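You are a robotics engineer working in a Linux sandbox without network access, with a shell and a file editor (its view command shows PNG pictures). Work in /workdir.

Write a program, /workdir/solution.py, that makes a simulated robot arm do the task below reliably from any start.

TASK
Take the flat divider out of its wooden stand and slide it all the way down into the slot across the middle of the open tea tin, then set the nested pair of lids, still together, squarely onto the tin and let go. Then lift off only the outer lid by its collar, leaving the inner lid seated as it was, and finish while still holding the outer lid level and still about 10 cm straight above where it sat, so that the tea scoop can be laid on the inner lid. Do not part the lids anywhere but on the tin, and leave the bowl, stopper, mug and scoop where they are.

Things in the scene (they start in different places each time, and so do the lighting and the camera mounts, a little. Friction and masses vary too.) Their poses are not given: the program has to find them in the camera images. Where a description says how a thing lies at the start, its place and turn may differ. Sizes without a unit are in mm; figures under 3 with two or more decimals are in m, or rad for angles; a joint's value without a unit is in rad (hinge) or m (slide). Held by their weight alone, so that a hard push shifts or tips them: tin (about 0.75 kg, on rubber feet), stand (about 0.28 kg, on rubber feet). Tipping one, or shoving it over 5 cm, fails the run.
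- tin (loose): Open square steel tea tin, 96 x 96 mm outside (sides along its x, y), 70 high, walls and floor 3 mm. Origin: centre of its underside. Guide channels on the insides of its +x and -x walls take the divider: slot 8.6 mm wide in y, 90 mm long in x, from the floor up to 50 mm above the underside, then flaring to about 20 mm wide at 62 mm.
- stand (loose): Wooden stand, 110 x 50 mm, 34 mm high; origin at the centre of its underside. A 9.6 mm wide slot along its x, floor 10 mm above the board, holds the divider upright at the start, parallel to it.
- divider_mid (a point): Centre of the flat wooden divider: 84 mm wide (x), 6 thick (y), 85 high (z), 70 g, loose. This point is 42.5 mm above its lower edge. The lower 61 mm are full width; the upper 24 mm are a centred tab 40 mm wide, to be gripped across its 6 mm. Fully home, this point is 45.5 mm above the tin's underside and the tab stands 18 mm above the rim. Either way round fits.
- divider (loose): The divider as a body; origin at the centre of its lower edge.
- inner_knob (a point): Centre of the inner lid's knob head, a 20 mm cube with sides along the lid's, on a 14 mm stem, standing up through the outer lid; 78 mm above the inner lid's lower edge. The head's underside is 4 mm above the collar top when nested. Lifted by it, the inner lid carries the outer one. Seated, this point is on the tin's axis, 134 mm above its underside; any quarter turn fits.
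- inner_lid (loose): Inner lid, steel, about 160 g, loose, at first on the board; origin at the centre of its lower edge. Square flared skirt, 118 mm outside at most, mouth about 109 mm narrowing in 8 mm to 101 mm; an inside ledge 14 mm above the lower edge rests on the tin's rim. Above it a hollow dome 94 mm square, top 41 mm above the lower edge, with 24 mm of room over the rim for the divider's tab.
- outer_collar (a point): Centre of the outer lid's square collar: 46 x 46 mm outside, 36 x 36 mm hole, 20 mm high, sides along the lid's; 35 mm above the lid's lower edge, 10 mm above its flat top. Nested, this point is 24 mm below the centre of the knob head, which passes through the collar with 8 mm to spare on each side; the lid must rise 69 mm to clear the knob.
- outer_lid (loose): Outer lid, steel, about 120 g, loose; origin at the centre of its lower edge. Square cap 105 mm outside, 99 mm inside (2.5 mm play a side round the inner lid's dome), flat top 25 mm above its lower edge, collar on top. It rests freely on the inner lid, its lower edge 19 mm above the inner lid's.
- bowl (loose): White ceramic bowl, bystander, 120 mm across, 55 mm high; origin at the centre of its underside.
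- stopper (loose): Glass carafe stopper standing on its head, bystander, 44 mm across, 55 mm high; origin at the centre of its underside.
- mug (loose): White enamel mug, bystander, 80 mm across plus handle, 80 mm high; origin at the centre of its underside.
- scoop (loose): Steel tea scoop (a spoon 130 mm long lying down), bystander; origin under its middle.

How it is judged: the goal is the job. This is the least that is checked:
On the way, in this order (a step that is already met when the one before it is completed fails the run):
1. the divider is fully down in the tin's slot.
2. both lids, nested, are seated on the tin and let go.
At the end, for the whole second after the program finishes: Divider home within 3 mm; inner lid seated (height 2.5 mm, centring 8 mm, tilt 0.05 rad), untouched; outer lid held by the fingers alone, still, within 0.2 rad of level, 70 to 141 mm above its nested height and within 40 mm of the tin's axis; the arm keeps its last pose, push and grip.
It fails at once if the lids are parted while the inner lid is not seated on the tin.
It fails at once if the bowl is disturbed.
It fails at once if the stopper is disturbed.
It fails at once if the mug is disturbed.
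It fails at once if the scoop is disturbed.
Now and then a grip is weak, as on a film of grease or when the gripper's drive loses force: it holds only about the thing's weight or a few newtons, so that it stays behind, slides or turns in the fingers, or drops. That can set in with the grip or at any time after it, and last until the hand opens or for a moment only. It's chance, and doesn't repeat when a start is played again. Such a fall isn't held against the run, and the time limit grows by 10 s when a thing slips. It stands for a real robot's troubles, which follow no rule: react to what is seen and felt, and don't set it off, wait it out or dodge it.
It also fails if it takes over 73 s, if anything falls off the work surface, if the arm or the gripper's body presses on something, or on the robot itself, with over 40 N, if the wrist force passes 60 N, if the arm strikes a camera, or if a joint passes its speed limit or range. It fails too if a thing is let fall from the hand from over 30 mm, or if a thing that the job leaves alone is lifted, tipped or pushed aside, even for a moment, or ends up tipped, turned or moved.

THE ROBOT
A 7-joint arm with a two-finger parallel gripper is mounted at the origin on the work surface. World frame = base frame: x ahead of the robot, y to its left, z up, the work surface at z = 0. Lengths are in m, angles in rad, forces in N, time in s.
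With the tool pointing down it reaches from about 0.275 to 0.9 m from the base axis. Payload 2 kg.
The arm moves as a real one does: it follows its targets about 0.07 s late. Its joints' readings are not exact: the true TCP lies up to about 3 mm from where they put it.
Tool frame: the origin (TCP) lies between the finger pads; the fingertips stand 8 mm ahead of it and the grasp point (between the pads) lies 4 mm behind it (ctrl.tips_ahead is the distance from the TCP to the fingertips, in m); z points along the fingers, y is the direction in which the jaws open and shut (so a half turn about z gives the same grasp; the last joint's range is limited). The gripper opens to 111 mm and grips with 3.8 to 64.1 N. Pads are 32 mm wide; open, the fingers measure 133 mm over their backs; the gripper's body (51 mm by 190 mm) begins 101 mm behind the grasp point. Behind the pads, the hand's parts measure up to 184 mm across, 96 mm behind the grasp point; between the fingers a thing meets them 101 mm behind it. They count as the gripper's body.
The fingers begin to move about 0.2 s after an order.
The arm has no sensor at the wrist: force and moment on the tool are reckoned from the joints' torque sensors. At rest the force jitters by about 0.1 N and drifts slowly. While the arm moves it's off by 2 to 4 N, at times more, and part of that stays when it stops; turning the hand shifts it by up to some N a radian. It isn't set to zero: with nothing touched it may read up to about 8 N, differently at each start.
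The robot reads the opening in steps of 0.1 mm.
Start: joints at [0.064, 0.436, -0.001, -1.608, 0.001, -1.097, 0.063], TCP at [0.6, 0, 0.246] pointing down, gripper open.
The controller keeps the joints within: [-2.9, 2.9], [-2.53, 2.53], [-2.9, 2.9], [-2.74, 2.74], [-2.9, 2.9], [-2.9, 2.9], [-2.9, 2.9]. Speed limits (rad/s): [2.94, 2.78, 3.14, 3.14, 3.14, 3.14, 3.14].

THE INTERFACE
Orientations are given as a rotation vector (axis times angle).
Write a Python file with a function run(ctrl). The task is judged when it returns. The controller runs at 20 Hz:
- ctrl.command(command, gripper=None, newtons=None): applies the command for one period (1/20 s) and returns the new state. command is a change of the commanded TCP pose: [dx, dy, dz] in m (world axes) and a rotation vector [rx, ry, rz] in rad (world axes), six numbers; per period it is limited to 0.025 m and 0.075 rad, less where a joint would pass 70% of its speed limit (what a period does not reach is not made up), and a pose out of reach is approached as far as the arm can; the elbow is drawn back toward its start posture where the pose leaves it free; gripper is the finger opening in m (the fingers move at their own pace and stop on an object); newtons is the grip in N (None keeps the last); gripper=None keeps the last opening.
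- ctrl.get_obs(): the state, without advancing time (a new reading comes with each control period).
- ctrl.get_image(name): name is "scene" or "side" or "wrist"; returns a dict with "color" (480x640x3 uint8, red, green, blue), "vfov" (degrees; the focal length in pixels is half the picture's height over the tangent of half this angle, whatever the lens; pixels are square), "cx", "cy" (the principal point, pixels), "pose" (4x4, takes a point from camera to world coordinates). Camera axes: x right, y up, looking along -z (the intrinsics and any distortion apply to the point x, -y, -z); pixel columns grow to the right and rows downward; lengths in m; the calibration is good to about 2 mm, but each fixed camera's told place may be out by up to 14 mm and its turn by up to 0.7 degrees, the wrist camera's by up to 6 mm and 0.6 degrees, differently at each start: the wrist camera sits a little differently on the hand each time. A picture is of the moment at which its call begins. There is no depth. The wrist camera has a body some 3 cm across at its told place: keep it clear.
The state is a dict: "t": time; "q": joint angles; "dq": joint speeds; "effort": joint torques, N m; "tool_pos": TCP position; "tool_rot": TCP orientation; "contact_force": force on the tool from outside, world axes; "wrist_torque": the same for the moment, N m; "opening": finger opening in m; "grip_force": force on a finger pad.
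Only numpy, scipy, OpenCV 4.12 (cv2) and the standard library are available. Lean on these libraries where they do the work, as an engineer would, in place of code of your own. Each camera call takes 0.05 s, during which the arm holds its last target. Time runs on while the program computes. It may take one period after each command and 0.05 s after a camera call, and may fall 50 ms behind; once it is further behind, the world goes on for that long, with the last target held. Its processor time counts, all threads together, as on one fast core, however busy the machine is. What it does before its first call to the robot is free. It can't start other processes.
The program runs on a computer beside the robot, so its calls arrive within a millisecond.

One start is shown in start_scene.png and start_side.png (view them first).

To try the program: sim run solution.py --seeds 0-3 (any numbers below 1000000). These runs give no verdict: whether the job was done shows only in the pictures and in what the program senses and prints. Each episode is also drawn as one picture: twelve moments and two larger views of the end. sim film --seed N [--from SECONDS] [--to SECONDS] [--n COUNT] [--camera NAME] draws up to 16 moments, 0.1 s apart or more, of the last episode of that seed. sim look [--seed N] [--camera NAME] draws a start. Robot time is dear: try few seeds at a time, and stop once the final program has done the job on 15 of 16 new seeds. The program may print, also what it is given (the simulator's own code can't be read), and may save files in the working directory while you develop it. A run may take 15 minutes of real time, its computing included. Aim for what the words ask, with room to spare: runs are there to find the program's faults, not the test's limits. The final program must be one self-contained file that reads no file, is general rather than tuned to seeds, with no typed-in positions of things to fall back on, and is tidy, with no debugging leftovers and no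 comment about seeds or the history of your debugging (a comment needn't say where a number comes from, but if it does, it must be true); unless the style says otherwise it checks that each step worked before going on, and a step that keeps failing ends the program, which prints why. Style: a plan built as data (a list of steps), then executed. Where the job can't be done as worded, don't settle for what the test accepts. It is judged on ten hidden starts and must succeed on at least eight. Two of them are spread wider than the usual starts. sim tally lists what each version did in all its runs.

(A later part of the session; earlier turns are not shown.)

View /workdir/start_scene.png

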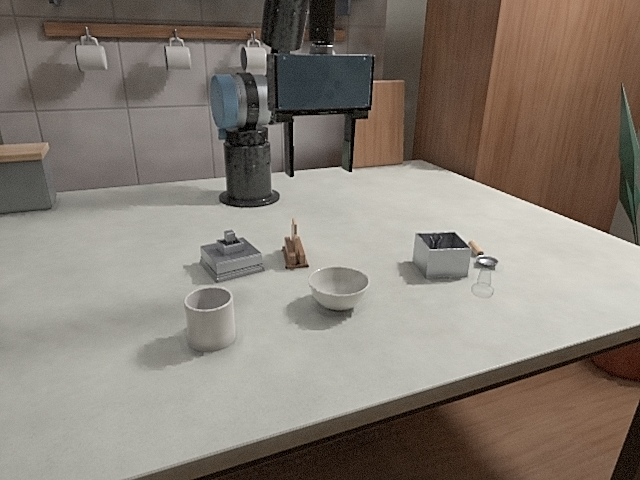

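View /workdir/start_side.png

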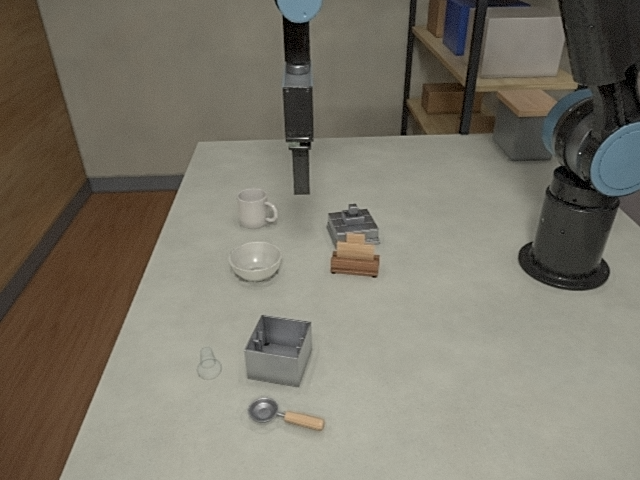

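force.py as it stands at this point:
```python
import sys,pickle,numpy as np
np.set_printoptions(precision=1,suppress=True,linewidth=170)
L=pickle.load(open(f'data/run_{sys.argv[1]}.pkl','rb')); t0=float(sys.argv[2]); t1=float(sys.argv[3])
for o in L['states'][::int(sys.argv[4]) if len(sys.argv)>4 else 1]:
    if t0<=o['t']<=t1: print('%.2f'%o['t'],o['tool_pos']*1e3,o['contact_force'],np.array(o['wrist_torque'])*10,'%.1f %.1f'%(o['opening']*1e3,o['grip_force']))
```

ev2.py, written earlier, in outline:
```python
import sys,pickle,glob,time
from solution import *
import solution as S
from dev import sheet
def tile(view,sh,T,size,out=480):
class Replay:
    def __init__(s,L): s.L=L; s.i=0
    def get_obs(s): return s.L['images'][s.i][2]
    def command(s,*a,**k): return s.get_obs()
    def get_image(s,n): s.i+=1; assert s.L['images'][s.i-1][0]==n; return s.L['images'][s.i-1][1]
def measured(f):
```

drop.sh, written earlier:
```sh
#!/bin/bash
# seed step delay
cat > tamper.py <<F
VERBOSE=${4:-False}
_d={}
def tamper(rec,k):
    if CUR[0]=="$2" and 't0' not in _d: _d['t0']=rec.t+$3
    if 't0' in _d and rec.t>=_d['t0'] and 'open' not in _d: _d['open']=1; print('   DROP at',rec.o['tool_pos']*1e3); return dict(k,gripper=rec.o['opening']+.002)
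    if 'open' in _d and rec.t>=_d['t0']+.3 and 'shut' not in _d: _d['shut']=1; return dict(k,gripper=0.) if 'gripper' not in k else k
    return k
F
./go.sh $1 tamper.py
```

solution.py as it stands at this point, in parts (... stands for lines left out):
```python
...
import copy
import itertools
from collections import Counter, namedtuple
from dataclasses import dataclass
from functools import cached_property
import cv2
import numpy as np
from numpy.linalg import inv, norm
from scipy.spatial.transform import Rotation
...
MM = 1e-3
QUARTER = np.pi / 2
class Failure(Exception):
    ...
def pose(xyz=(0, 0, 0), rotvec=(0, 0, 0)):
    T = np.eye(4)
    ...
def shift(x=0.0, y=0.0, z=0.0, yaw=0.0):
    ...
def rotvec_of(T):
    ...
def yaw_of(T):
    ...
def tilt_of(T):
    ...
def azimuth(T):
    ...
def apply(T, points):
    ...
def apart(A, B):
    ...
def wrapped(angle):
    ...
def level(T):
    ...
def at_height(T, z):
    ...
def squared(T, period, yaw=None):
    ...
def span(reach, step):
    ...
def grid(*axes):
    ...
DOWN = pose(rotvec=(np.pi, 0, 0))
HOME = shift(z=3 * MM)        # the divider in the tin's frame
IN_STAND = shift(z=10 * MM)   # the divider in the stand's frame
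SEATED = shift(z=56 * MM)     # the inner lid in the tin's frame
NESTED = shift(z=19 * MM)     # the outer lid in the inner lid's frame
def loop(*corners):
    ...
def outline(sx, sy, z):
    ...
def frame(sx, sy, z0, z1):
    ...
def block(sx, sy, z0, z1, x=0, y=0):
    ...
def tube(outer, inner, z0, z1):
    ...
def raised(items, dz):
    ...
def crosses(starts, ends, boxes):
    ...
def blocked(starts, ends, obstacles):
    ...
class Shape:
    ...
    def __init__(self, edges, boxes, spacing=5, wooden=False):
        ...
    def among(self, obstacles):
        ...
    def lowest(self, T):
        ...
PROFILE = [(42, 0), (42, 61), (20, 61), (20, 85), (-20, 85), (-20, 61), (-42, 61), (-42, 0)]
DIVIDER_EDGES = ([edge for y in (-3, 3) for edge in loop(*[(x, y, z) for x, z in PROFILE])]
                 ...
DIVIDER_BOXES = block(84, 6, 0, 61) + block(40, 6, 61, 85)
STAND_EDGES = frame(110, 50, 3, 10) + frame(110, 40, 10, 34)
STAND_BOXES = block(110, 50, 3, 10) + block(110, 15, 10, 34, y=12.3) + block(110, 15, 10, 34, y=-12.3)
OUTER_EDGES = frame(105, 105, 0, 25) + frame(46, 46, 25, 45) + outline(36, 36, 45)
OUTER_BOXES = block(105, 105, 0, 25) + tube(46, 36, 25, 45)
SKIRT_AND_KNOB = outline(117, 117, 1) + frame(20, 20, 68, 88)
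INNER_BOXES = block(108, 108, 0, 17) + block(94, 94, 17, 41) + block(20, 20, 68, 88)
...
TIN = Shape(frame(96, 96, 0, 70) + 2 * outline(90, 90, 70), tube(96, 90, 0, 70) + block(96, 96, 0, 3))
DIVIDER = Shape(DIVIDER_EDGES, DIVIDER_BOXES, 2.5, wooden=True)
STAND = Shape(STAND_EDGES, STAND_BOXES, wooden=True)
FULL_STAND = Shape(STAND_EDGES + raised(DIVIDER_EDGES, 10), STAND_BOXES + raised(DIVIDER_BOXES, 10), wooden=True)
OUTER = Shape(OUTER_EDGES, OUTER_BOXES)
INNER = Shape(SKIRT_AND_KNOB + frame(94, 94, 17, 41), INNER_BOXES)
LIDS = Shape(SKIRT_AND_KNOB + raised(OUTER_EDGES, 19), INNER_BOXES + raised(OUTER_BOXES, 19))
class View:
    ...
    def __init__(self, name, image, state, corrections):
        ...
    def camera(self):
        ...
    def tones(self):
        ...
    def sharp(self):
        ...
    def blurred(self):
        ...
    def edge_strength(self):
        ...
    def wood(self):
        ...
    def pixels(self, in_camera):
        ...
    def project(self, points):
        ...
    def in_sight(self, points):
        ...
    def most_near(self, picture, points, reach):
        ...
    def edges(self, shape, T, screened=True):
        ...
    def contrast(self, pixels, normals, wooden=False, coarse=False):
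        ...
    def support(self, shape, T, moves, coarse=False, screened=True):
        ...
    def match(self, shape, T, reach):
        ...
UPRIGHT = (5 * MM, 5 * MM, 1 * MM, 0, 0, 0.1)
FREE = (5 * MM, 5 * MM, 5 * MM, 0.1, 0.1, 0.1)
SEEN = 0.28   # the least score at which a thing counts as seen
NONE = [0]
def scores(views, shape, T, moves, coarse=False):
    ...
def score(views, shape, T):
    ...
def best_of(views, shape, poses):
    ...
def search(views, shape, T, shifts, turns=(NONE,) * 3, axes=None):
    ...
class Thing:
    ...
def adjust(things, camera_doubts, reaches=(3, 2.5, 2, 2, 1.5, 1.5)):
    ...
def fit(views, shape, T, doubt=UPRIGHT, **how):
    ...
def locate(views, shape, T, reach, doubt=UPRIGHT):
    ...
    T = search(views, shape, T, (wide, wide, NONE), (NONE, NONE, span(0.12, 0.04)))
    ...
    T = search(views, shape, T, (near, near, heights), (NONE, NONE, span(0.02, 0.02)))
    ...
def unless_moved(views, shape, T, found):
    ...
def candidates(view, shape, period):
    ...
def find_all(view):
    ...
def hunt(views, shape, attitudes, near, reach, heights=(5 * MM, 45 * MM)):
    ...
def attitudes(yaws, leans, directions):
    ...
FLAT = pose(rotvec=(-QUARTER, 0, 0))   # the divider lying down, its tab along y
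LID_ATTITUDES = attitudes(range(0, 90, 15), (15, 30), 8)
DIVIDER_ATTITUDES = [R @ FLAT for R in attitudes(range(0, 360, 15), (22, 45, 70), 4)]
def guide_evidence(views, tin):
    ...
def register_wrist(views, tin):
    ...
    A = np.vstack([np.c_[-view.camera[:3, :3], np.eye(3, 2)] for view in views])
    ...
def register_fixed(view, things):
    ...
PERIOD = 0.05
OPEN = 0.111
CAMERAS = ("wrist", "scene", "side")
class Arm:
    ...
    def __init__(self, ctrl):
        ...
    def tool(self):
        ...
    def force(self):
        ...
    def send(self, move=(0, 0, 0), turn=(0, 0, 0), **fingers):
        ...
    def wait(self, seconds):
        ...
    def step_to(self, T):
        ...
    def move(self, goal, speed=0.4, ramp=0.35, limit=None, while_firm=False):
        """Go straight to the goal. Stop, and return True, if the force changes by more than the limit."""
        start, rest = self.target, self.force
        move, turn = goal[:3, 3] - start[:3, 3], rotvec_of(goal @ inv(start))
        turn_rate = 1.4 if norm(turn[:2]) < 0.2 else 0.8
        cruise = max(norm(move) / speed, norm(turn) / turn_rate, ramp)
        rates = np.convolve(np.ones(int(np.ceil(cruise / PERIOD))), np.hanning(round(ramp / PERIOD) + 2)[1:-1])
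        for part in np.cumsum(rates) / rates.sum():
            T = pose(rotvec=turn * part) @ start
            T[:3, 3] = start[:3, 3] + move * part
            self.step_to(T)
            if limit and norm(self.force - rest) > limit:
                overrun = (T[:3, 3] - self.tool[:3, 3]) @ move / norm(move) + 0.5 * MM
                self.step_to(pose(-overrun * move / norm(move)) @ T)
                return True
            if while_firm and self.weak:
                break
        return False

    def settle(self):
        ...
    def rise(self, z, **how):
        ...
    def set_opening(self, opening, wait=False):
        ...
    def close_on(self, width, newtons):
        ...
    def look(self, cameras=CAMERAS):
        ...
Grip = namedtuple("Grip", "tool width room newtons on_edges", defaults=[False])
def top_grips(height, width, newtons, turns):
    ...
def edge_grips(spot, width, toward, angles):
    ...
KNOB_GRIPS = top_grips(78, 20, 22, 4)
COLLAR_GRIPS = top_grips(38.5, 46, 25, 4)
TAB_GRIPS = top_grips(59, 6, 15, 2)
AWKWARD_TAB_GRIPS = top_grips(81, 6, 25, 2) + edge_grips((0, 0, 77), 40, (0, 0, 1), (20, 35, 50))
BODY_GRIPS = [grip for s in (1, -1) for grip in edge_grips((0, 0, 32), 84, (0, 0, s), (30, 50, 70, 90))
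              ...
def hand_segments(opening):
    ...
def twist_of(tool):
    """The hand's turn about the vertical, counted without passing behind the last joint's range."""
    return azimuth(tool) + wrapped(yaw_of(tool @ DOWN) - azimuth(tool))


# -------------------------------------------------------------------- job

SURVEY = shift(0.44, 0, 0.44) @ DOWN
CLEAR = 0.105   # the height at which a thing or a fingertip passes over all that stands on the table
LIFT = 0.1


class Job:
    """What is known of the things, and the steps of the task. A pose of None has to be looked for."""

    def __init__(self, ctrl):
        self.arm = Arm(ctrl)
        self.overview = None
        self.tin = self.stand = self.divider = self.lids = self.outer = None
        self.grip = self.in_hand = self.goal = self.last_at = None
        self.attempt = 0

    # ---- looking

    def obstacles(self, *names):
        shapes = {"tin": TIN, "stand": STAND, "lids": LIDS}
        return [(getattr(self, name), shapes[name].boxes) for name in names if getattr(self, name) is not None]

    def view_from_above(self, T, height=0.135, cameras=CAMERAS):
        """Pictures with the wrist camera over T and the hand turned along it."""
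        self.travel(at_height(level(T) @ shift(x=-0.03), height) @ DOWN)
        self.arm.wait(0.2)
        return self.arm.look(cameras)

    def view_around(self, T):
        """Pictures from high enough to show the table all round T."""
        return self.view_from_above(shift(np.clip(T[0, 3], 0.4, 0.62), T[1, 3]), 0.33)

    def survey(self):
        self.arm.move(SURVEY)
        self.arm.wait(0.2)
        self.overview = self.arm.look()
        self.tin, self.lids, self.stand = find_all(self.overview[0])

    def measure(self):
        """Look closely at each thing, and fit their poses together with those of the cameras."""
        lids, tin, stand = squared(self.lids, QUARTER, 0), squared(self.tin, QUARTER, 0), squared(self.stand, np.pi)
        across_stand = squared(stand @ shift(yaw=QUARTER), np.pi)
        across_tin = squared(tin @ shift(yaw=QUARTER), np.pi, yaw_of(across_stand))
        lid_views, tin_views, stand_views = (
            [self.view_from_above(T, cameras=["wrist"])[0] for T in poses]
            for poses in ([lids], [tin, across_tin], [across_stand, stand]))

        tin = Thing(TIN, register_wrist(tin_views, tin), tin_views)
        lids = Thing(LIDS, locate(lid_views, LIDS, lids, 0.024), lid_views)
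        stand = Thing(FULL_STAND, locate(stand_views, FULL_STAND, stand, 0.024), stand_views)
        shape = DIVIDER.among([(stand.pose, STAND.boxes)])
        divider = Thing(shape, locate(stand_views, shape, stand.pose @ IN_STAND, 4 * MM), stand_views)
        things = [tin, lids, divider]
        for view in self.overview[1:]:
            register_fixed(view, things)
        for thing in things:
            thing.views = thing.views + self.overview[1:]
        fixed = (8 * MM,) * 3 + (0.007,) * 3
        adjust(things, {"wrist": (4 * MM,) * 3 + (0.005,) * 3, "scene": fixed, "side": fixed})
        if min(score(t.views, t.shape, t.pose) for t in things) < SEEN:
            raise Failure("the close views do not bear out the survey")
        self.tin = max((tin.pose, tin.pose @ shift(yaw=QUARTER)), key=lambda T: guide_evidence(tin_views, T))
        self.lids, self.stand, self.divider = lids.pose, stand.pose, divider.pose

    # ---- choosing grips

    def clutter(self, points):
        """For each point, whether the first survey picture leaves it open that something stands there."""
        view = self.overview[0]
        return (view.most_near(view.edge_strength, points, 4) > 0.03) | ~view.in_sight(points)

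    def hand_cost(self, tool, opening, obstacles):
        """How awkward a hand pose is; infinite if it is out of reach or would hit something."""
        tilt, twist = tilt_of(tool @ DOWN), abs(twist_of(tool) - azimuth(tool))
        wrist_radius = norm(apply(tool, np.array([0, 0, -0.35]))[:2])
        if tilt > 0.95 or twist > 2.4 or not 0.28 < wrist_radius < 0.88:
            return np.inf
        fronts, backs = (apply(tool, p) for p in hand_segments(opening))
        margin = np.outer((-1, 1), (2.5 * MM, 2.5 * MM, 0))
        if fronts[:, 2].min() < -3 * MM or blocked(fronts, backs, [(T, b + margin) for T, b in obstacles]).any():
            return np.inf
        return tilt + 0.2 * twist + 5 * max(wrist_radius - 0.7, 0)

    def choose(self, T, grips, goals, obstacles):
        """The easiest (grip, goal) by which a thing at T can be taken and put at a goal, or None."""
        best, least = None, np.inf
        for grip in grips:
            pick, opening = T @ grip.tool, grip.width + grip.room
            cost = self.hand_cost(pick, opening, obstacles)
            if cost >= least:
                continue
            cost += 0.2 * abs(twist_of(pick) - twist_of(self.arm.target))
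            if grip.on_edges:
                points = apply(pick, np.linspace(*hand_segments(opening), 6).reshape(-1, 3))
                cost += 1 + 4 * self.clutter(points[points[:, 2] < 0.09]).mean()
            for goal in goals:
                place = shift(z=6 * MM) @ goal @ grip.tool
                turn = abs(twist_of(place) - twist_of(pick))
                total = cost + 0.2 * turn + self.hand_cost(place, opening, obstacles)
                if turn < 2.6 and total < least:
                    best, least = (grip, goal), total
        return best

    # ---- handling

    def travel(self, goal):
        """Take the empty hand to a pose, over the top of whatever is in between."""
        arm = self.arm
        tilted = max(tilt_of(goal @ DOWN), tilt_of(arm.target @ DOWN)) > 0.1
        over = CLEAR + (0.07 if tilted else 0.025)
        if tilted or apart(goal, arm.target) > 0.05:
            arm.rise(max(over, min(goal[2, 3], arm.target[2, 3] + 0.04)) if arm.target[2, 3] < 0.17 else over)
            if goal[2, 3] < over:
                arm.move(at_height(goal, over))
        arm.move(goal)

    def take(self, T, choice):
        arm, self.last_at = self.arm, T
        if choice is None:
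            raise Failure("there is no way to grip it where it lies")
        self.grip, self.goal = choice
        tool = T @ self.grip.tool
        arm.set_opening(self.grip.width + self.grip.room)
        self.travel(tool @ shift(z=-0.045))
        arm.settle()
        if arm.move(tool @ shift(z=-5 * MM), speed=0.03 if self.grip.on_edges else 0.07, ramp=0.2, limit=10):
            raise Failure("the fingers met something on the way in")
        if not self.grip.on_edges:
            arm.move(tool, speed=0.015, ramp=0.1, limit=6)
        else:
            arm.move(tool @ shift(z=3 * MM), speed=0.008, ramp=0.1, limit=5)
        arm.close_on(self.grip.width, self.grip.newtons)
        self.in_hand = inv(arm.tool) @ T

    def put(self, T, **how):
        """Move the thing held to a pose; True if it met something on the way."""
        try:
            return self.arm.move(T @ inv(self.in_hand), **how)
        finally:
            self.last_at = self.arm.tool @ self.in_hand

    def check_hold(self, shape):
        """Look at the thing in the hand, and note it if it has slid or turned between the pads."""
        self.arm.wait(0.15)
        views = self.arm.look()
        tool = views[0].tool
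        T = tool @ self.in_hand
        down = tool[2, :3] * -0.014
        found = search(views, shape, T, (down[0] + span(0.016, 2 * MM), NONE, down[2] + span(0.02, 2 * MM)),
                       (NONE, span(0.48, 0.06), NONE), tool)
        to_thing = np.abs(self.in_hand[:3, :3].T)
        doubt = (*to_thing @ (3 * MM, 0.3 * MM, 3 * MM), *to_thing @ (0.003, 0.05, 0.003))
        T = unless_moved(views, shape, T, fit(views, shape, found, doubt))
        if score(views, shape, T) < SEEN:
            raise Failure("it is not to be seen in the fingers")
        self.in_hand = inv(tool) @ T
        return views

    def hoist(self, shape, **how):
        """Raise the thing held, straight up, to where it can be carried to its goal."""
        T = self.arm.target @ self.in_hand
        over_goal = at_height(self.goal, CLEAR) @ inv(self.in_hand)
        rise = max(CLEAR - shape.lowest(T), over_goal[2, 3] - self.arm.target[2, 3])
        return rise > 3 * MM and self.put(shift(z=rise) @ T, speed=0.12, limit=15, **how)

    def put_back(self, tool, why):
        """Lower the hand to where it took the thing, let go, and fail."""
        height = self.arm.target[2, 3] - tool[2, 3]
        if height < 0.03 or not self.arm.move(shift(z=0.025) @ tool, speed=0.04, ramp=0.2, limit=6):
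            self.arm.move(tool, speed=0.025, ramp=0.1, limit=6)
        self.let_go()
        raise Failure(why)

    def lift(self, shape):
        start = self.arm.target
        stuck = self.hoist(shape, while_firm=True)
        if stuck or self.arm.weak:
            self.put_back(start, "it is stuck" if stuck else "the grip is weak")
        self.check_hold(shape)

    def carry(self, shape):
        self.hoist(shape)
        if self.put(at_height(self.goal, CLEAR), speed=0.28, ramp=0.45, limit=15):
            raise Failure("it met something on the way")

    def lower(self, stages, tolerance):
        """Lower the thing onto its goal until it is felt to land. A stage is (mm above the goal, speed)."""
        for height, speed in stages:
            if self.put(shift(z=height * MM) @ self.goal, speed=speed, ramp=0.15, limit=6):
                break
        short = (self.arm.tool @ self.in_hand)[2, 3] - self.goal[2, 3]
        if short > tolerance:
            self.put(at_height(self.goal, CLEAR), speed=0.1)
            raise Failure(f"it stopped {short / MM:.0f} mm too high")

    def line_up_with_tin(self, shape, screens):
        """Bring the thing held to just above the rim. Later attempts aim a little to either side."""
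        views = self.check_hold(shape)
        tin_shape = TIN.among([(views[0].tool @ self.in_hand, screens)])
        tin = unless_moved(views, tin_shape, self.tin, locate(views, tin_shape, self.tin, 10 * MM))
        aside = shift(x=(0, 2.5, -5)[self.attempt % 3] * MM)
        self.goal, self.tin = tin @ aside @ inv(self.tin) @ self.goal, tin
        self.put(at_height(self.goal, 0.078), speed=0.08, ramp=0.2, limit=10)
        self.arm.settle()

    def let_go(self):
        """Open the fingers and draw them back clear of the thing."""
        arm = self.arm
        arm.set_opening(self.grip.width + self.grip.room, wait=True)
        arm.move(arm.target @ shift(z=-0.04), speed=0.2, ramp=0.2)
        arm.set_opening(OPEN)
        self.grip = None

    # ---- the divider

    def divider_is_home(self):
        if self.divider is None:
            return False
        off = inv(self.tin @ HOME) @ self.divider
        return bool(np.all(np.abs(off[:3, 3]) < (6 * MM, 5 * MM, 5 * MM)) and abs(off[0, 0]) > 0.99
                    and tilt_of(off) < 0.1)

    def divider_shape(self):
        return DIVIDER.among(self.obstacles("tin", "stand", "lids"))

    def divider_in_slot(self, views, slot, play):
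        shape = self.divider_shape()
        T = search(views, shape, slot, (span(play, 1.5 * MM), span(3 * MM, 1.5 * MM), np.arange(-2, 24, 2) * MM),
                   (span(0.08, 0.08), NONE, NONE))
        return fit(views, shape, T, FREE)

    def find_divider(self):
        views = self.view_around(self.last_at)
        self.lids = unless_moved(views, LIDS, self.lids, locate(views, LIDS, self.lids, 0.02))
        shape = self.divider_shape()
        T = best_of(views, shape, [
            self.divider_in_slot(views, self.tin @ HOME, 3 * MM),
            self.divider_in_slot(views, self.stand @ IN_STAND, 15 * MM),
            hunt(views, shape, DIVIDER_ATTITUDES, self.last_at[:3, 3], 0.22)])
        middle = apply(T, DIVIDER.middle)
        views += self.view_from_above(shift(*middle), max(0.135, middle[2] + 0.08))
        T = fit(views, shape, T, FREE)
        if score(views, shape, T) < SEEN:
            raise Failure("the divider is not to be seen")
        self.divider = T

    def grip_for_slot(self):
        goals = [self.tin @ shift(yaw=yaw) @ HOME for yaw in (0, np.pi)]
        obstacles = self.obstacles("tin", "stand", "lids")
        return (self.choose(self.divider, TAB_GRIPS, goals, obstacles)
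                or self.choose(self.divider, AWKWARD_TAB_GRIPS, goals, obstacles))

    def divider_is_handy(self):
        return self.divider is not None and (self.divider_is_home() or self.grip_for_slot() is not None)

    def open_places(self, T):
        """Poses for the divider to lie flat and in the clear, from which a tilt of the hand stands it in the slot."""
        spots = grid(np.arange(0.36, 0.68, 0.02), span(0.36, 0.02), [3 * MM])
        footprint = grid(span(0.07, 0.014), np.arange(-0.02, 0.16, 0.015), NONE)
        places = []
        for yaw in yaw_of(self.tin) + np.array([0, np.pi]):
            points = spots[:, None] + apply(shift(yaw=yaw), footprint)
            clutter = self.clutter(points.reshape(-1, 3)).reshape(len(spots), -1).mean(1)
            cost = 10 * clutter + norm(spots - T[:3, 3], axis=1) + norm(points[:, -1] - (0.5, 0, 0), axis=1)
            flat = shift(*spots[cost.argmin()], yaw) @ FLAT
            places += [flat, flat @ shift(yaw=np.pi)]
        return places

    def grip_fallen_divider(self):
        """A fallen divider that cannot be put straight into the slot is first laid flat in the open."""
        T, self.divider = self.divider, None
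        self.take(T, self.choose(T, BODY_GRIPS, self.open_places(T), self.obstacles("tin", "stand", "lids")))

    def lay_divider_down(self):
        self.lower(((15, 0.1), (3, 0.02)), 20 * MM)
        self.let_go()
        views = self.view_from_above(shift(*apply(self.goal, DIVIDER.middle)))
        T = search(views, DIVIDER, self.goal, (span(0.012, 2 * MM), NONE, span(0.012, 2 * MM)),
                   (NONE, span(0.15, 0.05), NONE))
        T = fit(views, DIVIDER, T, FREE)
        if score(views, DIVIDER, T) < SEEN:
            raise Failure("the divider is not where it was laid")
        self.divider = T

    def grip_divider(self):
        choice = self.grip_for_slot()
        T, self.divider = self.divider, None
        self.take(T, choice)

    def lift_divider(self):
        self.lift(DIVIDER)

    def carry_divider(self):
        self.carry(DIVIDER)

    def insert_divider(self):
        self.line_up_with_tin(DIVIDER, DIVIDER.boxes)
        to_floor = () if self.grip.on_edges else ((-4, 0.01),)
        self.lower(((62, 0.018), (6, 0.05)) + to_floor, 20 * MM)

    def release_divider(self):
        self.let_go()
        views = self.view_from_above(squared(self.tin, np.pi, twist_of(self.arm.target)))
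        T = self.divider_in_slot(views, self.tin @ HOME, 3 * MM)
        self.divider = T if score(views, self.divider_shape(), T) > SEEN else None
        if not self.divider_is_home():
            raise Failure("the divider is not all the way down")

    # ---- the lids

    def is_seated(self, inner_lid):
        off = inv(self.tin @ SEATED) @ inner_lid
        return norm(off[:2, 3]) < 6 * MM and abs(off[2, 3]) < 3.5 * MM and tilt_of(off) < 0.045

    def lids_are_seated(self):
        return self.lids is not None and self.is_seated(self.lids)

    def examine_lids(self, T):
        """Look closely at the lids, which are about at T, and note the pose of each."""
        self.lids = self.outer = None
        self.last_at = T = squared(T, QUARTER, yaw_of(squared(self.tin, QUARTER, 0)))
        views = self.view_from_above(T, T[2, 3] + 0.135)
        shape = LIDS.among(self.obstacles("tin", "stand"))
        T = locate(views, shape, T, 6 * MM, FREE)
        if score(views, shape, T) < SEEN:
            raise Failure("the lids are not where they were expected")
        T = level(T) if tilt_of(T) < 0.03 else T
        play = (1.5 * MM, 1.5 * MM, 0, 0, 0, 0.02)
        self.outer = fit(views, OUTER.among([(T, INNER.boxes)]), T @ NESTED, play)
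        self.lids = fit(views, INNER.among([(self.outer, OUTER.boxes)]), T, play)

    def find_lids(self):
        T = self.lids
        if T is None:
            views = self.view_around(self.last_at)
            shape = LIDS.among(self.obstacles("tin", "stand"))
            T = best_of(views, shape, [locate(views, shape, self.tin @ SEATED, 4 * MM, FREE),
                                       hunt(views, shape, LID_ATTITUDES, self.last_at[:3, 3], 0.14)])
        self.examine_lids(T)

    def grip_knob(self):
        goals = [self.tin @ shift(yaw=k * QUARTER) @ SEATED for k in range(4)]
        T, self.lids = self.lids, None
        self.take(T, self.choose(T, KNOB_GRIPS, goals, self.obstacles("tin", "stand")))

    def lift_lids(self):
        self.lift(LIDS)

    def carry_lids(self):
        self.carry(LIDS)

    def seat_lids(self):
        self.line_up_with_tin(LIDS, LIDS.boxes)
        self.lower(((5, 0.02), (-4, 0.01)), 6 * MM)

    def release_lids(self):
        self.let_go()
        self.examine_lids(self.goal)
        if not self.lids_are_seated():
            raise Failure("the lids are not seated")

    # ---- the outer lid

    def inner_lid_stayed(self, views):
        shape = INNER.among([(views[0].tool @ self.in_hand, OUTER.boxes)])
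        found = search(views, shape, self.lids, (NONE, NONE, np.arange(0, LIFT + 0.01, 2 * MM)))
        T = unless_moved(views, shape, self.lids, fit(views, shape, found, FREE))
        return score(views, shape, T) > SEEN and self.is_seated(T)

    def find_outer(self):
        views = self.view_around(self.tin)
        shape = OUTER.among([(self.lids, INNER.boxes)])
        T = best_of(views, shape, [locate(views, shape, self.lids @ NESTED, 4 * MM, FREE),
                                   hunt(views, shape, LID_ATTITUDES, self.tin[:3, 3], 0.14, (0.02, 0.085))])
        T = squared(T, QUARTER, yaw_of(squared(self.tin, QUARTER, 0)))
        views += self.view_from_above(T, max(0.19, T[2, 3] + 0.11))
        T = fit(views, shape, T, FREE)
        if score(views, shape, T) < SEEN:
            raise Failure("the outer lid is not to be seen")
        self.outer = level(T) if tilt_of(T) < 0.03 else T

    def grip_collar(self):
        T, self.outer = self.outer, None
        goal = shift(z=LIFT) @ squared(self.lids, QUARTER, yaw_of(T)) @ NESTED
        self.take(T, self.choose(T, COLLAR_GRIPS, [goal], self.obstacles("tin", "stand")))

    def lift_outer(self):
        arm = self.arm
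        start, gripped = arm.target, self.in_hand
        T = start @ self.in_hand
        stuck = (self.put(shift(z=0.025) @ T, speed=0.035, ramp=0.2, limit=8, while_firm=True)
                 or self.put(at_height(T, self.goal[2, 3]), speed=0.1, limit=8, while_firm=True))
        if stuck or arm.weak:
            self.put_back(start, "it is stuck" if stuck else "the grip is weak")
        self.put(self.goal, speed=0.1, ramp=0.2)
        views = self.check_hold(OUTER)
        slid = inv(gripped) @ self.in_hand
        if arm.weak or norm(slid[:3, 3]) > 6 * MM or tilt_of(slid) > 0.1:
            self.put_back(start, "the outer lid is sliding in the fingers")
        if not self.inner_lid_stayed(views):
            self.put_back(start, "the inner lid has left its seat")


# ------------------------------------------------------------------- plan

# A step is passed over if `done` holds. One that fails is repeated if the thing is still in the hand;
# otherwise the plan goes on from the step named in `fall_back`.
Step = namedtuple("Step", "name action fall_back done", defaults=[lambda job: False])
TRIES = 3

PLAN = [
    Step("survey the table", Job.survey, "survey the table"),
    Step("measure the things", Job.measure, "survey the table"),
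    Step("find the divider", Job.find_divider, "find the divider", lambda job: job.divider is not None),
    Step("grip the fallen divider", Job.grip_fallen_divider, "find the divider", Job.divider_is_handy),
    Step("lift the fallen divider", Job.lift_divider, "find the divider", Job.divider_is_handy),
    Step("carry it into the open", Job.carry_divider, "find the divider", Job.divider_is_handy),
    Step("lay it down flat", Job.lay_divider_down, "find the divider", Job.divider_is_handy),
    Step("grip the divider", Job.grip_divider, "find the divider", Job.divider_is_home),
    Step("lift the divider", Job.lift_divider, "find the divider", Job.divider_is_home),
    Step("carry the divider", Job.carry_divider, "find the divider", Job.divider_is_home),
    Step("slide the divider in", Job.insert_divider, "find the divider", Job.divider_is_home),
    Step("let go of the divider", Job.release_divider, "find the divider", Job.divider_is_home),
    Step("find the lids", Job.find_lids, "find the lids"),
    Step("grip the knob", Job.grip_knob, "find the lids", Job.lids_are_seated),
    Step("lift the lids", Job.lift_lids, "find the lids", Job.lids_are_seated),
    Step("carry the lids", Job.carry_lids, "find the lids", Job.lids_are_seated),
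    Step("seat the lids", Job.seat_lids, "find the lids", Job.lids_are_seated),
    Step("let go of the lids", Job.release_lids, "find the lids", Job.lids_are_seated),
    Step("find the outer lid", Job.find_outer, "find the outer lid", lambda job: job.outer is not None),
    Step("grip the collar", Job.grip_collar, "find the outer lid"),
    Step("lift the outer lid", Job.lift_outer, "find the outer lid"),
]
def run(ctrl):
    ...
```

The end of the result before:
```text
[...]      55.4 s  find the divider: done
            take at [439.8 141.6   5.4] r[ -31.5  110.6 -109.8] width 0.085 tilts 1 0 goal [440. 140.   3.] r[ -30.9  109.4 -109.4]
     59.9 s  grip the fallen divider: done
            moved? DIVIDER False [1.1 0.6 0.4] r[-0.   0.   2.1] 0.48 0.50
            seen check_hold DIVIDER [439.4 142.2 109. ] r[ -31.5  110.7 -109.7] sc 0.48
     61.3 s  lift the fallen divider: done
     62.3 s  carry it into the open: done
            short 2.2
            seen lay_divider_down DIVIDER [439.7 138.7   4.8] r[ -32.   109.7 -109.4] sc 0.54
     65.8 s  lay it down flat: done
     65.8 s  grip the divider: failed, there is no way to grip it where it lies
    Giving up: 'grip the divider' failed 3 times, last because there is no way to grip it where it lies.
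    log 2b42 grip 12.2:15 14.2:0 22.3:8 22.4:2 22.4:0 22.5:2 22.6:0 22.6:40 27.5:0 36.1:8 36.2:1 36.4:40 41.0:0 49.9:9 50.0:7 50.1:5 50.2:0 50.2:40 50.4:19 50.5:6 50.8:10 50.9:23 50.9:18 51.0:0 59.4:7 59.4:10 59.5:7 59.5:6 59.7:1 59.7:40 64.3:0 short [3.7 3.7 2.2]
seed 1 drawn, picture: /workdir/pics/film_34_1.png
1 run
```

```bash
cd /workdir; python3 force.py 2b42 21.6 23.1; echo; python3 force.py 2b42 49.6 51.2; cat > ev4.py <<'E'
from ev2 import *
j,L=measured('data/run_2b42.pkl')
T=L['fits'][-1][2]; print(fmt(T),T[:3,2],T[:3,1])
j.divider=T; ob=j.obstacles("tin","stand","lids")
for g in AWKWARD_TAB_GRIPS:
    p=T@g.tool; print(np.degrees([tilt_of(p@DOWN),twist_of(p)]),j.hand_cost(p,g.width+g.room,ob),j.hand_cost(p,g.width+g.room,[]),[(round(j.hand_cost(shift(z=.006)@j.tin@shift(yaw=y)@HOME@g.tool,g.width+g.room,ob),2)) for y in (0,np.pi)])
E
python3 ev4.py
```

```text
21.62 [571.2  97.3  13.5] [-1.2 -4.6 -0.6] [-0.8  0.6 -3.5] 101.0 0.0
21.67 [571.1  97.3  13. ] [-1.3 -4.7 -0.5] [-0.8  0.6 -3.6] 101.0 0.0
21.72 [571.1  97.3  12.5] [-1.3 -4.6 -0.8] [-0.7  0.6 -3.5] 101.0 0.0
21.77 [571.   97.2  12.1] [-1.  -4.6 -0.6] [-0.7  0.6 -3.3] 101.0 0.0
21.82 [571.   97.2  11.6] [-0.8 -4.3 -0.5] [-0.7  0.6 -3.3] 101.0 0.0
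21.87 [571.   97.2  11.2] [-1.1 -4.4 -0.4] [-0.9  0.5 -3.3] 101.0 0.0
21.92 [570.9  97.2  10.8] [-1.3 -4.4 -0.5] [-0.8  0.5 -3.4] 101.0 0.0
21.97 [570.9  97.2  10.4] [-1.5 -4.4 -0.8] [-0.7  0.8 -3.6] 101.0 0.0
22.02 [570.9  97.2  10. ] [-1.4 -4.5 -0.9] [-0.6  0.8 -3.6] 101.0 0.0
22.07 [570.9  97.2   9.7] [-1.1 -4.4 -0.7] [-0.6  0.6 -3.4] 101.0 0.0
22.12 [570.9  97.2   9.3] [-1.3 -4.4 -0.8] [-0.6  0.7 -3.5] 101.0 0.0
22.17 [570.9  97.2   8.9] [-1.2 -4.4 -0.8] [-0.6  0.7 -3.4] 101.0 0.0
22.22 [570.9  97.2   8.5] [-1.4 -4.5 -0.6] [-0.7  0.7 -3.4] 101.0 0.1
22.27 [571.   97.2   8.4] [-4.8 -4.3 15.5] [ 7.6  4.6 -1.7] 101.0 8.2
22.32 [571.   97.2   8.4] [-5.4 -4.3 16.8] [ 8.3  5.5 -1.5] 101.0 8.7
22.37 [571.   97.2   8.5] [-2.6 -4.1  3.2] [ 1.9  2.6 -2.7] 101.0 2.0
22.42 [571.   97.2   8.5] [-1.4 -4.5 -0.2] [-0.7  0.5 -3.5] 101.0 0.2
22.47 [571.   97.2   8.5] [-1.7 -4.5  1.9] [ 0.1  0.7 -3.3] 101.0 1.2
22.52 [571.   97.2   8.5] [-2.3 -4.4  3.8] [ 1.6  1.5 -3. ] 101.0 2.2
22.57 [571.1  97.4   8.5] [-1.  -3.7  0.1] [ 1.3 -0.6 -3.4] 94.7 0.4
22.62 [570.9  97.4   8.5] [-1.  -3.9 -1.3] [-0.3  0.2 -3.3] 84.5 40.1
22.67 [570.7  97.2   8.5] [-1.4 -4.2 -1.5] [-0.6  0.6 -3.4] 84.4 40.0
22.72 [570.6  97.1   8.6] [-1.5 -4.1 -1.6] [-0.6  0.9 -3.3] 84.4 40.0
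22.77 [570.6  97.    8.7] [-1.2 -4.2 -1.5] [-0.6  0.7 -3.3] 84.4 40.0
22.82 [570.7  97.    8.9] [-1.2 -4.3 -1.5] [-0.6  0.7 -3.3] 84.4 40.0
22.87 [570.7  97.1   9.1] [-1.  -4.  -1.7] [-0.5  0.6 -3.1] 84.4 40.0
22.92 [570.5  97.1   9.7] [-1.  -3.8 -2. ] [-0.4  0.5 -3. ] 84.4 40.0
22.97 [570.   97.   11.1] [-1.2 -3.6 -2.5] [-0.3  0.7 -3. ] 84.4 40.0
23.02 [569.2  96.8  13.8] [-1.8 -3.3 -2.6] [-0.3  1.1 -3. ] 84.4 40.0
23.07 [568.8  96.7  18.1] [-2.3 -2.9 -2.3] [-0.4  1.2 -3. ] 84.4 40.0

49.63 [461.  103.9   9.9] [ 2.9 -1.7 -0. ] [-0.5 -1.  -1.8] 101.0 0.0
49.68 [461.  103.9   9.5] [ 2.8 -1.7 -0. ] [-0.5 -0.9 -1.9] 101.0 0.0
49.73 [461.1 103.9   9.2] [ 2.9 -2.1  0. ] [-0.6 -1.  -2.3] 101.0 0.0
49.78 [461.2 104.    8.8] [ 3.  -2.1  0.1] [-0.6 -1.  -2.3] 101.0 0.0
49.83 [461.3 104.    8.4] [ 2.8 -2.2  0.4] [-0.7 -1.2 -2.5] 101.0 0.1
49.88 [461.3 104.    8.2] [-1.  -0.  18.7] [-3.2  1.8 -3.5] 101.0 9.3
49.93 [461.3 104.    8.2] [-2.2 -0.2 20. ] [-4.5  4.2 -4. ] 101.0 9.8
49.98 [461.3 104.    8.3] [-1.2 -0.7 15.1] [-3.2  3.2 -3.6] 101.0 7.4
50.03 [461.3 104.    8.3] [-0.3 -1.  12.2] [-3.1  2.1 -3.3] 101.0 6.0
50.08 [461.3 104.    8.3] [ 0.2 -1.4  9.9] [-2.8  1.5 -3.2] 101.0 4.8
50.13 [461.3 104.    8.3] [ 0.6 -1.7  7.8] [-2.4  1.2 -3.2] 101.0 3.8
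50.18 [461.8 103.8   8.3] [ 2.9 -2.5  1.1] [-2.2 -2.3 -2.3] 94.7 0.4
50.23 [461.9 103.7   8.3] [ 3.2 -3.3  4.4] [-4.2 -3.1 -3. ] 84.7 40.3
50.28 [461.9 103.7   8.3] [ 1.7 -3.2  8.7] [-4.4  0.5 -2.7] 84.5 40.5
50.33 [461.9 103.7   8.3] [ 1.9 -3.2  7.3] [-4.3 -0.2 -2.6] 84.5 40.5
50.38 [461.9 103.7   8.3] [ 2.2 -3.4  6.1] [-4.4 -0.9 -2.6] 84.5 40.3
50.43 [461.9 103.8   8.2] [ 2.4 -1.9  4.2] [-2.1 -2.  -2.2] 84.8 18.9
50.48 [462.  104.    8.3] [ 2.5 -2.2  3.4] [-2.2 -2.1 -2.4] 84.9 5.9
50.53 [462.  104.1   8.3] [ 2.7 -2.4  3.8] [-2.3 -2.4 -2.3] 84.9 4.8
50.58 [462.  104.2   8.2] [ 2.2 -2.3  6.2] [-2.6 -2.3 -2.3] 84.9 5.5
50.63 [462.  104.2   8.2] [ 2.2 -2.3  8. ] [-3.  -2.7 -2.4] 85.0 5.5
50.68 [462.1 104.2   8.2] [ 2.1 -2.1  7.1] [-2.9 -2.6 -2.5] 85.0 4.8
50.73 [462.1 104.2   8.2] [ 2.2 -2.3  7.1] [-2.8 -2.5 -2.5] 85.0 4.6
50.78 [462.1 104.2   8.2] [ 2.2 -2.3  7. ] [-2.8 -2.6 -2.5] 85.0 4.5
50.83 [461.5 104.9   8.2] [-4.5 13.1 21.1] [28.4  9.3 -0.4] 91.1 10.3
50.88 [460.3 106.8   8.3] [-11.8  22.9  46.8] [38.  19.  -1.6] 97.4 23.4
50.93 [459.7 107.8   8.5] [-10.3  17.1  35.7] [28.7 19.1 -2.4] 99.6 17.8
50.98 [459.5 108.1   8.5] [-9.8 15.7 33.1] [26.4 18.2 -2.3] 100.3 16.6
51.03 [459.6 108.    8.8] [ 2.1  0.3 -0.4] [ 1.8 -0.2 -1.7] 100.7 0.3
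51.08 [459.8 106.2  10.9] [ 4.1 -0.8 -2.7] [-0.4 -1.4 -1.2] 100.9 0.0
51.13 [458.5 104.3  16.5] [ 2.6 -1.3 -3.3] [-1.1  0.5 -1.2] 101.0 0.0
51.18 [458.1 103.2  25.3] [ 1.5 -1.5 -2.8] [-1.2  1.2 -1.3] 101.0 0.0
[439.7 138.7   4.8][ -32.   109.7 -109.4] [ 0.5 -0.8 -0. ] [-0. -0. -1.]
[  90.3 -148.9] inf inf [np.float64(0.18), np.float64(0.45)]
[90.3 31.1] inf inf [np.float64(0.45), np.float64(0.18)]
[110.3 -59.2] inf inf [inf, np.float64(0.71)]
[110.3 120.8] inf inf [np.float64(0.49), inf]
[ 70.3 121.3] inf inf [np.float64(0.71), inf]
[ 70.3 -58.7] inf inf [inf, np.float64(0.49)]
[125.3 -59.5] inf inf [inf, np.float64(1.32)]
[125.3 120.5] inf inf [np.float64(0.75), inf]
[ 55.3 121.5] inf inf [np.float64(1.32), inf]
[ 55.3 -58.5] inf inf [inf, np.float64(0.75)]
[140.3 -60.1] inf inf [inf, np.float64(1.88)]
[140.3 119.9] inf inf [np.float64(1.01), inf]
[ 40.3 121.6] 1.0952442817400676 1.0952442817400676 [np.float64(1.88), inf]
[ 40.3 -58.4] inf 0.9406864718199075 [inf, np.float64(1.01)]
```

```bash
cd /workdir; python3 - <<'E'
s=open('solution.py').read()
def rep(a,b,n=1):
    global s
    assert s.count(a)>=1,a
    s=s.replace(a,b)
rep('''                overrun = (T[:3, 3] - self.tool[:3, 3]) @ move / norm(move) + 0.5 * MM
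                self.step_to(pose(-overrun * move / norm(move)) @ T)
                return True
            if while_firm and self.weak:
                break
        return False
''','''                self.relieve(move / norm(move), rest)
                return True
            if while_firm and self.weak:
                break
        return False

    def relieve(self, direction, rest):
        """After running into something, draw back until the push on it is gone."""
        back = max((self.target[:3, 3] - self.tool[:3, 3]) @ direction, 0) + 0.5 * MM
        for _ in range(5):
            self.step_to(pose(-back * direction) @ self.target)
            self.wait(0.1)
            if (rest - self.force) @ direction < 2:
                break
            back = 0.4 * MM
''')
a=s.index("    def grip_for_slot"); b=s.index("    def grip_fallen_divider")
s=s[:a]+'''    def grip_for_slot(self, T):
        goals = [self.tin @ shift(yaw=yaw) @ HOME for yaw in (0, np.pi)]
        obstacles = self.obstacles("tin", "stand", "lids")
        return self.choose(T, TAB_GRIPS, goals, obstacles) or self.choose(T, AWKWARD_TAB_GRIPS, goals, obstacles)

    def divider_is_handy(self):
        return self.divider is not None and (self.divider_is_home() or bool(self.grip_for_slot(self.divider)))

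    def open_places(self, near):
        """Poses for the divider to lie flat in the open, from which a tilt of the hand stands it in the slot."""
        spots = grid(np.arange(0.36, 0.68, 0.02), span(0.36, 0.02), [3 * MM])
        footprint = grid(span(0.07, 0.014), np.arange(-0.02, 0.16, 0.015), NONE)
        places = []
        for yaw in yaw_of(self.tin) + np.array([0, np.pi]):
            points = spots[:, None] + apply(shift(yaw=yaw), footprint)
            clutter = self.clutter(points.reshape(-1, 3)).reshape(len(spots), -1).mean(1)
            order = np.argsort(norm(spots - near[:3, 3], axis=1))
            for spot in spots[order[clutter[order] < 0.01]][:60:3]:
                flat = shift(*spot, yaw) @ FLAT
                if all(self.grip_for_slot(flat @ shift(x=x, z=0.012)) for x in (-0.012, 0.012)):
                    places += [flat, flat @ shift(yaw=np.pi)]
                    break
        return places

'''+s[b:]
rep("choice = self.grip_for_slot()\n        T, self.divider = self.divider, None\n        self.take(T, choice)","T, self.divider = self.divider, None\n        self.take(T, self.grip_for_slot(T))")
rep("speed=0.03 if self.grip.on_edges else 0.07","speed=0.045 if self.grip.on_edges else 0.07")
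rep("            self.arm.move(tool, speed=0.025, ramp=0.1, limit=6)","            self.arm.move(shift(z=1.5 * MM) @ tool, speed=0.025, ramp=0.1, limit=6)")
open('solution.py','w').write(s)
E
./drop.sh 1 "carry the divider" 0.3 True
```

```text
seed 1: ran (78.72 s, 5.47 s of it while the program computed)
  peaks (forces smoothed over 0.04 s; joint_speed as a share of its limit): {'wrist_N': 13.59, 'joint_speed': 0.44}
  printed:
      1.2 s  survey the table: done
            seen <genexpr> TIN [ 595.7 -220.4   -0.1] r[ 0.  -0.  31.5] sc 0.68
            seen <genexpr> LIDS [594.2 -55.    1.2] r[-0.   0.  19.9] sc 0.58
            seen <genexpr> DIVIDER [620.5 216.8  10.7] r[  0.  -0. -17.] sc 0.58
      9.5 s  measure the things: done
            take at [620.5 216.8  10.7] r[  0.  -0. -17.] width 0.006 tilts 0 0 goal [ 595.7 -220.4    2.9] r[ 0.  -0.  31.5]
     12.4 s  grip the divider: done
     13.5 s  lift the divider: failed, the grip is weak
            moved? LIDS False [ 0.1  0.4 -0.1] r[ 0. -0. -0.] 0.52 0.52
            seen find_divider DIVIDER [620.9 216.3  10.3] r[ -0.2  -0.3 -17.2] sc 0.55
     17.2 s  find the divider: done
            take at [620.9 216.3  10.3] r[ -0.2  -0.3 -17.2] width 0.006 tilts 0 0 goal [ 595.7 -220.4    2.9] r[ 0.  -0.  31.5]
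     19.8 s  grip the divider: done
            moved? DIVIDER False [ 0.3 -0.2  1.1] r[ 0.1  1.3 -0.2] 0.58 0.61
            seen check_hold DIVIDER [621.6 216.7 106.7] r[ -0.1  -0.4 -17.2] sc 0.58
     21.1 s  lift the divider: done
       DROP at [619.7 213.7 163.3]
     22.1 s  carry the divider: failed, it slipped out of the fingers
            moved? LIDS False [ 0.8  0.5 -0. ] r[ 0.  -0.  -0.2] 0.56 0.56
            seen find_divider DIVIDER [565.8 128.5   3.5] r[ -25.6 -112.   113.1] sc 0.50
     26.3 s  find the divider: done
            take at [565.8 128.5   3.5] r[ -25.6 -112.   113.1] width 0.085 tilts 1 0 goal [420. 160.   3.] r[ -30.9  109.4 -109.4]
     31.0 s  grip the fallen divider: done
            moved? DIVIDER False [-0.2 -0.6  0.2] r[-0.   0.   0.4] 0.51 0.51
            seen check_hold DIVIDER [566.4 128.4 109.4] r[ -25.7 -112.1  113.1] sc 0.51
     32.5 s  lift the fallen divider: done
     33.8 s  carry it into the open: done
            short 3.5
            seen lay_divider_down DIVIDER [420.8 161.2   4.4] r[ -31.5  109.9 -110. ] sc 0.54
     37.3 s  lay it down flat: done
            take at [420.8 161.2   4.4] r[ -31.5  109.9 -110. ] width 0.04 tilts 40 50 goal [ 595.7 -220.4    2.9] r[   0.     0.  -148.5]
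     43.7 s  grip the divider: done
            moved? DIVIDER True [-0.1  5.8 -0.1] r[3.3 0.  0.2] 0.49 0.55
            seen check_hold DIVIDER [421.3 161.2 155.5] r[ -30.1  106.3 -112.7] sc 0.55
     45.6 s  lift the divider: done
     48.0 s  carry the divider: done
            moved? DIVIDER True [ 0.3 -4.6  3.4] r[-2.1  0.3  0.2] 0.55 0.63
            seen check_hold DIVIDER [ 592.2 -216.1  107.4] r[  -0.3    2.9 -148.3] sc 0.63
            moved? TIN False [-0.2 -0.1 -0.1] r[ 0.  -0.  -0.2] 0.68 0.68
            short 6.2
     51.6 s  slide the divider in: done
            seen release_divider DIVIDER [ 597.2 -219.5    3.6] r[-0.3 -0.5 32.4] sc 0.61
     56.4 s  let go of the divider: done
            seen examine_lids LIDS [594.5 -55.2   1.3] r[-0.  -0.4 19.8] sc 0.58
     59.8 s  find the lids: done
            take at [594.7 -54.5   1.3] r[ 0.  -0.  18.7] width 0.02 tilts 0 0 goal [ 595.7 -220.4   55.9] r[ 0.  -0.  31.5]
     62.7 s  grip the knob: done
            moved? LIDS True [-2.  -0.3 -4.6] r[-0.  -0.3  0.1] 0.36 0.60
            seen check_hold LIDS [592.7 -55.5 101.2] r[-0.  -0.3 18.8] sc 0.60
     64.1 s  lift the lids: done
     66.0 s  carry the lids: done
            moved? LIDS False [ 2.6 -0.3 -0.4] r[-0.  -0.4  0.1] 0.58 0.58
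            seen check_hold LIDS [ 596.  -219.6  105.4] r[-0.  -0.  31.6] sc 0.58
            moved? TIN False [-0.7 -0.3 -0.5] r[ 0.  -0.  -0.5] 0.62 0.63
            short 1.5
     69.3 s  seat the lids: done
            seen examine_lids LIDS [ 595.9 -219.7   56. ] r[ 0.8 -0.6 31.9] sc 0.59
     71.0 s  let go of the lids: done
            take at [ 596.  -220.3   75. ] r[ 0.  -0.  32.1] width 0.046 tilts 0 0 goal [ 595.7 -220.3  175. ] r[ 0.  -0.  31.2]
     74.6 s  grip the collar: done
            moved? OUTER False [-0.   0.1 -0.4] r[ 0.1 -0.7 -0. ] 0.65 0.67
            seen check_hold OUTER [ 595.8 -220.   174.9] r[ 0.   0.  31.3] sc 0.65
            moved? INNER False [-0.1  0.7 -0.8] r[ 0.  -0.9 -0.4] 0.56 0.56
            seen inner_lid_stayed INNER [ 595.7 -220.3   56. ] r[ 0.  -0.  31.2] sc 0.56
     77.1 s  lift the outer lid: done
    Finished: holding the outer lid above the closed tin.
    log 2b42 grip 12.3:15 12.5:10 12.9:0 19.7:15 21.7:0 30.3:4 30.3:8 30.4:3 30.4:1 30.9:40 35.8:0 42.8:2 43.3:1 43.5:42 43.6:40 51.8:0 62.6:22 69.5:0 74.5:25 short [3.5 6.2 1.5]
seed 1 drawn, picture: /workdir/pics/film_35_1.png
1 run
```

```bash
cd /workdir; sim film --seed 1 --from 40 --to 55 --n 12 --camera scene;  python3 force.py 2b42 62.4 63.6
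```

```text
picture: /workdir/pics/part_0_1.png
62.43 [594.7 -54.3  79.2] [ 2.  -2.  -0.3] [-0.6 -0.3 -1.7] 44.0 0.0
62.48 [594.9 -54.3  79.4] [ 2.1 -2.  -0.3] [-0.5 -0.3 -1.8] 37.7 0.0
62.53 [595.  -54.3  79.6] [ 2.  -2.1 -0.2] [-0.6 -0.1 -1.7] 26.1 0.0
62.58 [595.  -54.4  79.7] [ 1.9 -1.5 -2.4] [ 0.6  0.2 -1.9] 19.9 22.0
62.63 [594.9 -54.3  79.6] [ 2.3 -2.  -0.3] [-0.4 -0.8 -1.7] 19.9 22.0
62.68 [595.  -54.3  79.6] [ 1.7 -2.1  0.4] [ 0.   0.9 -1.8] 19.9 22.0
62.73 [595.  -54.3  79.6] [ 1.4 -2.1  0.7] [ 0.1  1.5 -1.9] 19.9 22.0
62.78 [595.  -54.3  79.6] [ 2.  -2.1 -2.3] [-0.2  0.1 -1.9] 19.9 22.0
62.83 [594.8 -54.2  79.9] [ 2.7 -2.3 -3.7] [-0.6 -0.7 -1.9] 19.9 22.0
62.88 [594.2 -54.1  80.6] [ 2.2 -2.  -5.1] [-0.5  0.2 -1.4] 19.9 22.0
62.93 [593.4 -54.   82.9] [ 1.8 -1.7 -6. ] [-0.4  1.2 -1.6] 19.9 22.0
62.98 [593.2 -54.   87. ] [ 2.4 -2.  -6.4] [-0.5  1.5 -1.8] 19.9 22.0
63.03 [593.5 -54.1  92.8] [ 2.2 -2.4 -5.7] [-0.6  1.2 -2.1] 19.9 22.0
63.08 [594.2 -54.2  99.7] [ 1.4 -2.  -4.8] [-0.5  1.1 -1.7] 19.9 22.0
63.13 [594.9 -54.3 106.9] [ 1.9 -2.2 -4.8] [-0.6  1.1 -1.9] 19.9 22.0
63.18 [595.4 -54.4 113.7] [ 2.1 -1.1 -4.6] [-0.3  0.9 -0.9] 19.9 22.0
63.23 [595.6 -54.4 120. ] [ 2.4 -1.3 -4.5] [-0.3  0.8 -1.1] 19.9 22.0
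63.28 [595.5 -54.4 125.8] [ 2.6 -2.1 -4.6] [-0.5  0.8 -2. ] 19.9 22.0
63.33 [595.3 -54.4 131.4] [ 2.9 -2.7 -5.3] [-0.6  1.3 -2.2] 19.9 22.0
63.38 [595.1 -54.4 136.8] [ 2.  -2.  -4.3] [-0.4  0.7 -1.6] 19.9 22.0
63.43 [594.9 -54.3 142.3] [ 1.9 -2.  -4.8] [-0.5  0.9 -1.8] 19.9 22.0
63.48 [594.8 -54.3 147.8] [ 2.4 -2.5 -5.2] [-0.7  1.2 -2.2] 19.9 22.0
63.53 [594.8 -54.3 153.5] [ 2.3 -2.6 -5.2] [-0.6  1.1 -2.2] 19.9 22.0
63.58 [594.8 -54.3 159.2] [ 2.  -2.5 -5. ] [-0.6  1.1 -2.2] 19.9 22.0
```

View /workdir/pics/part_0_1.png

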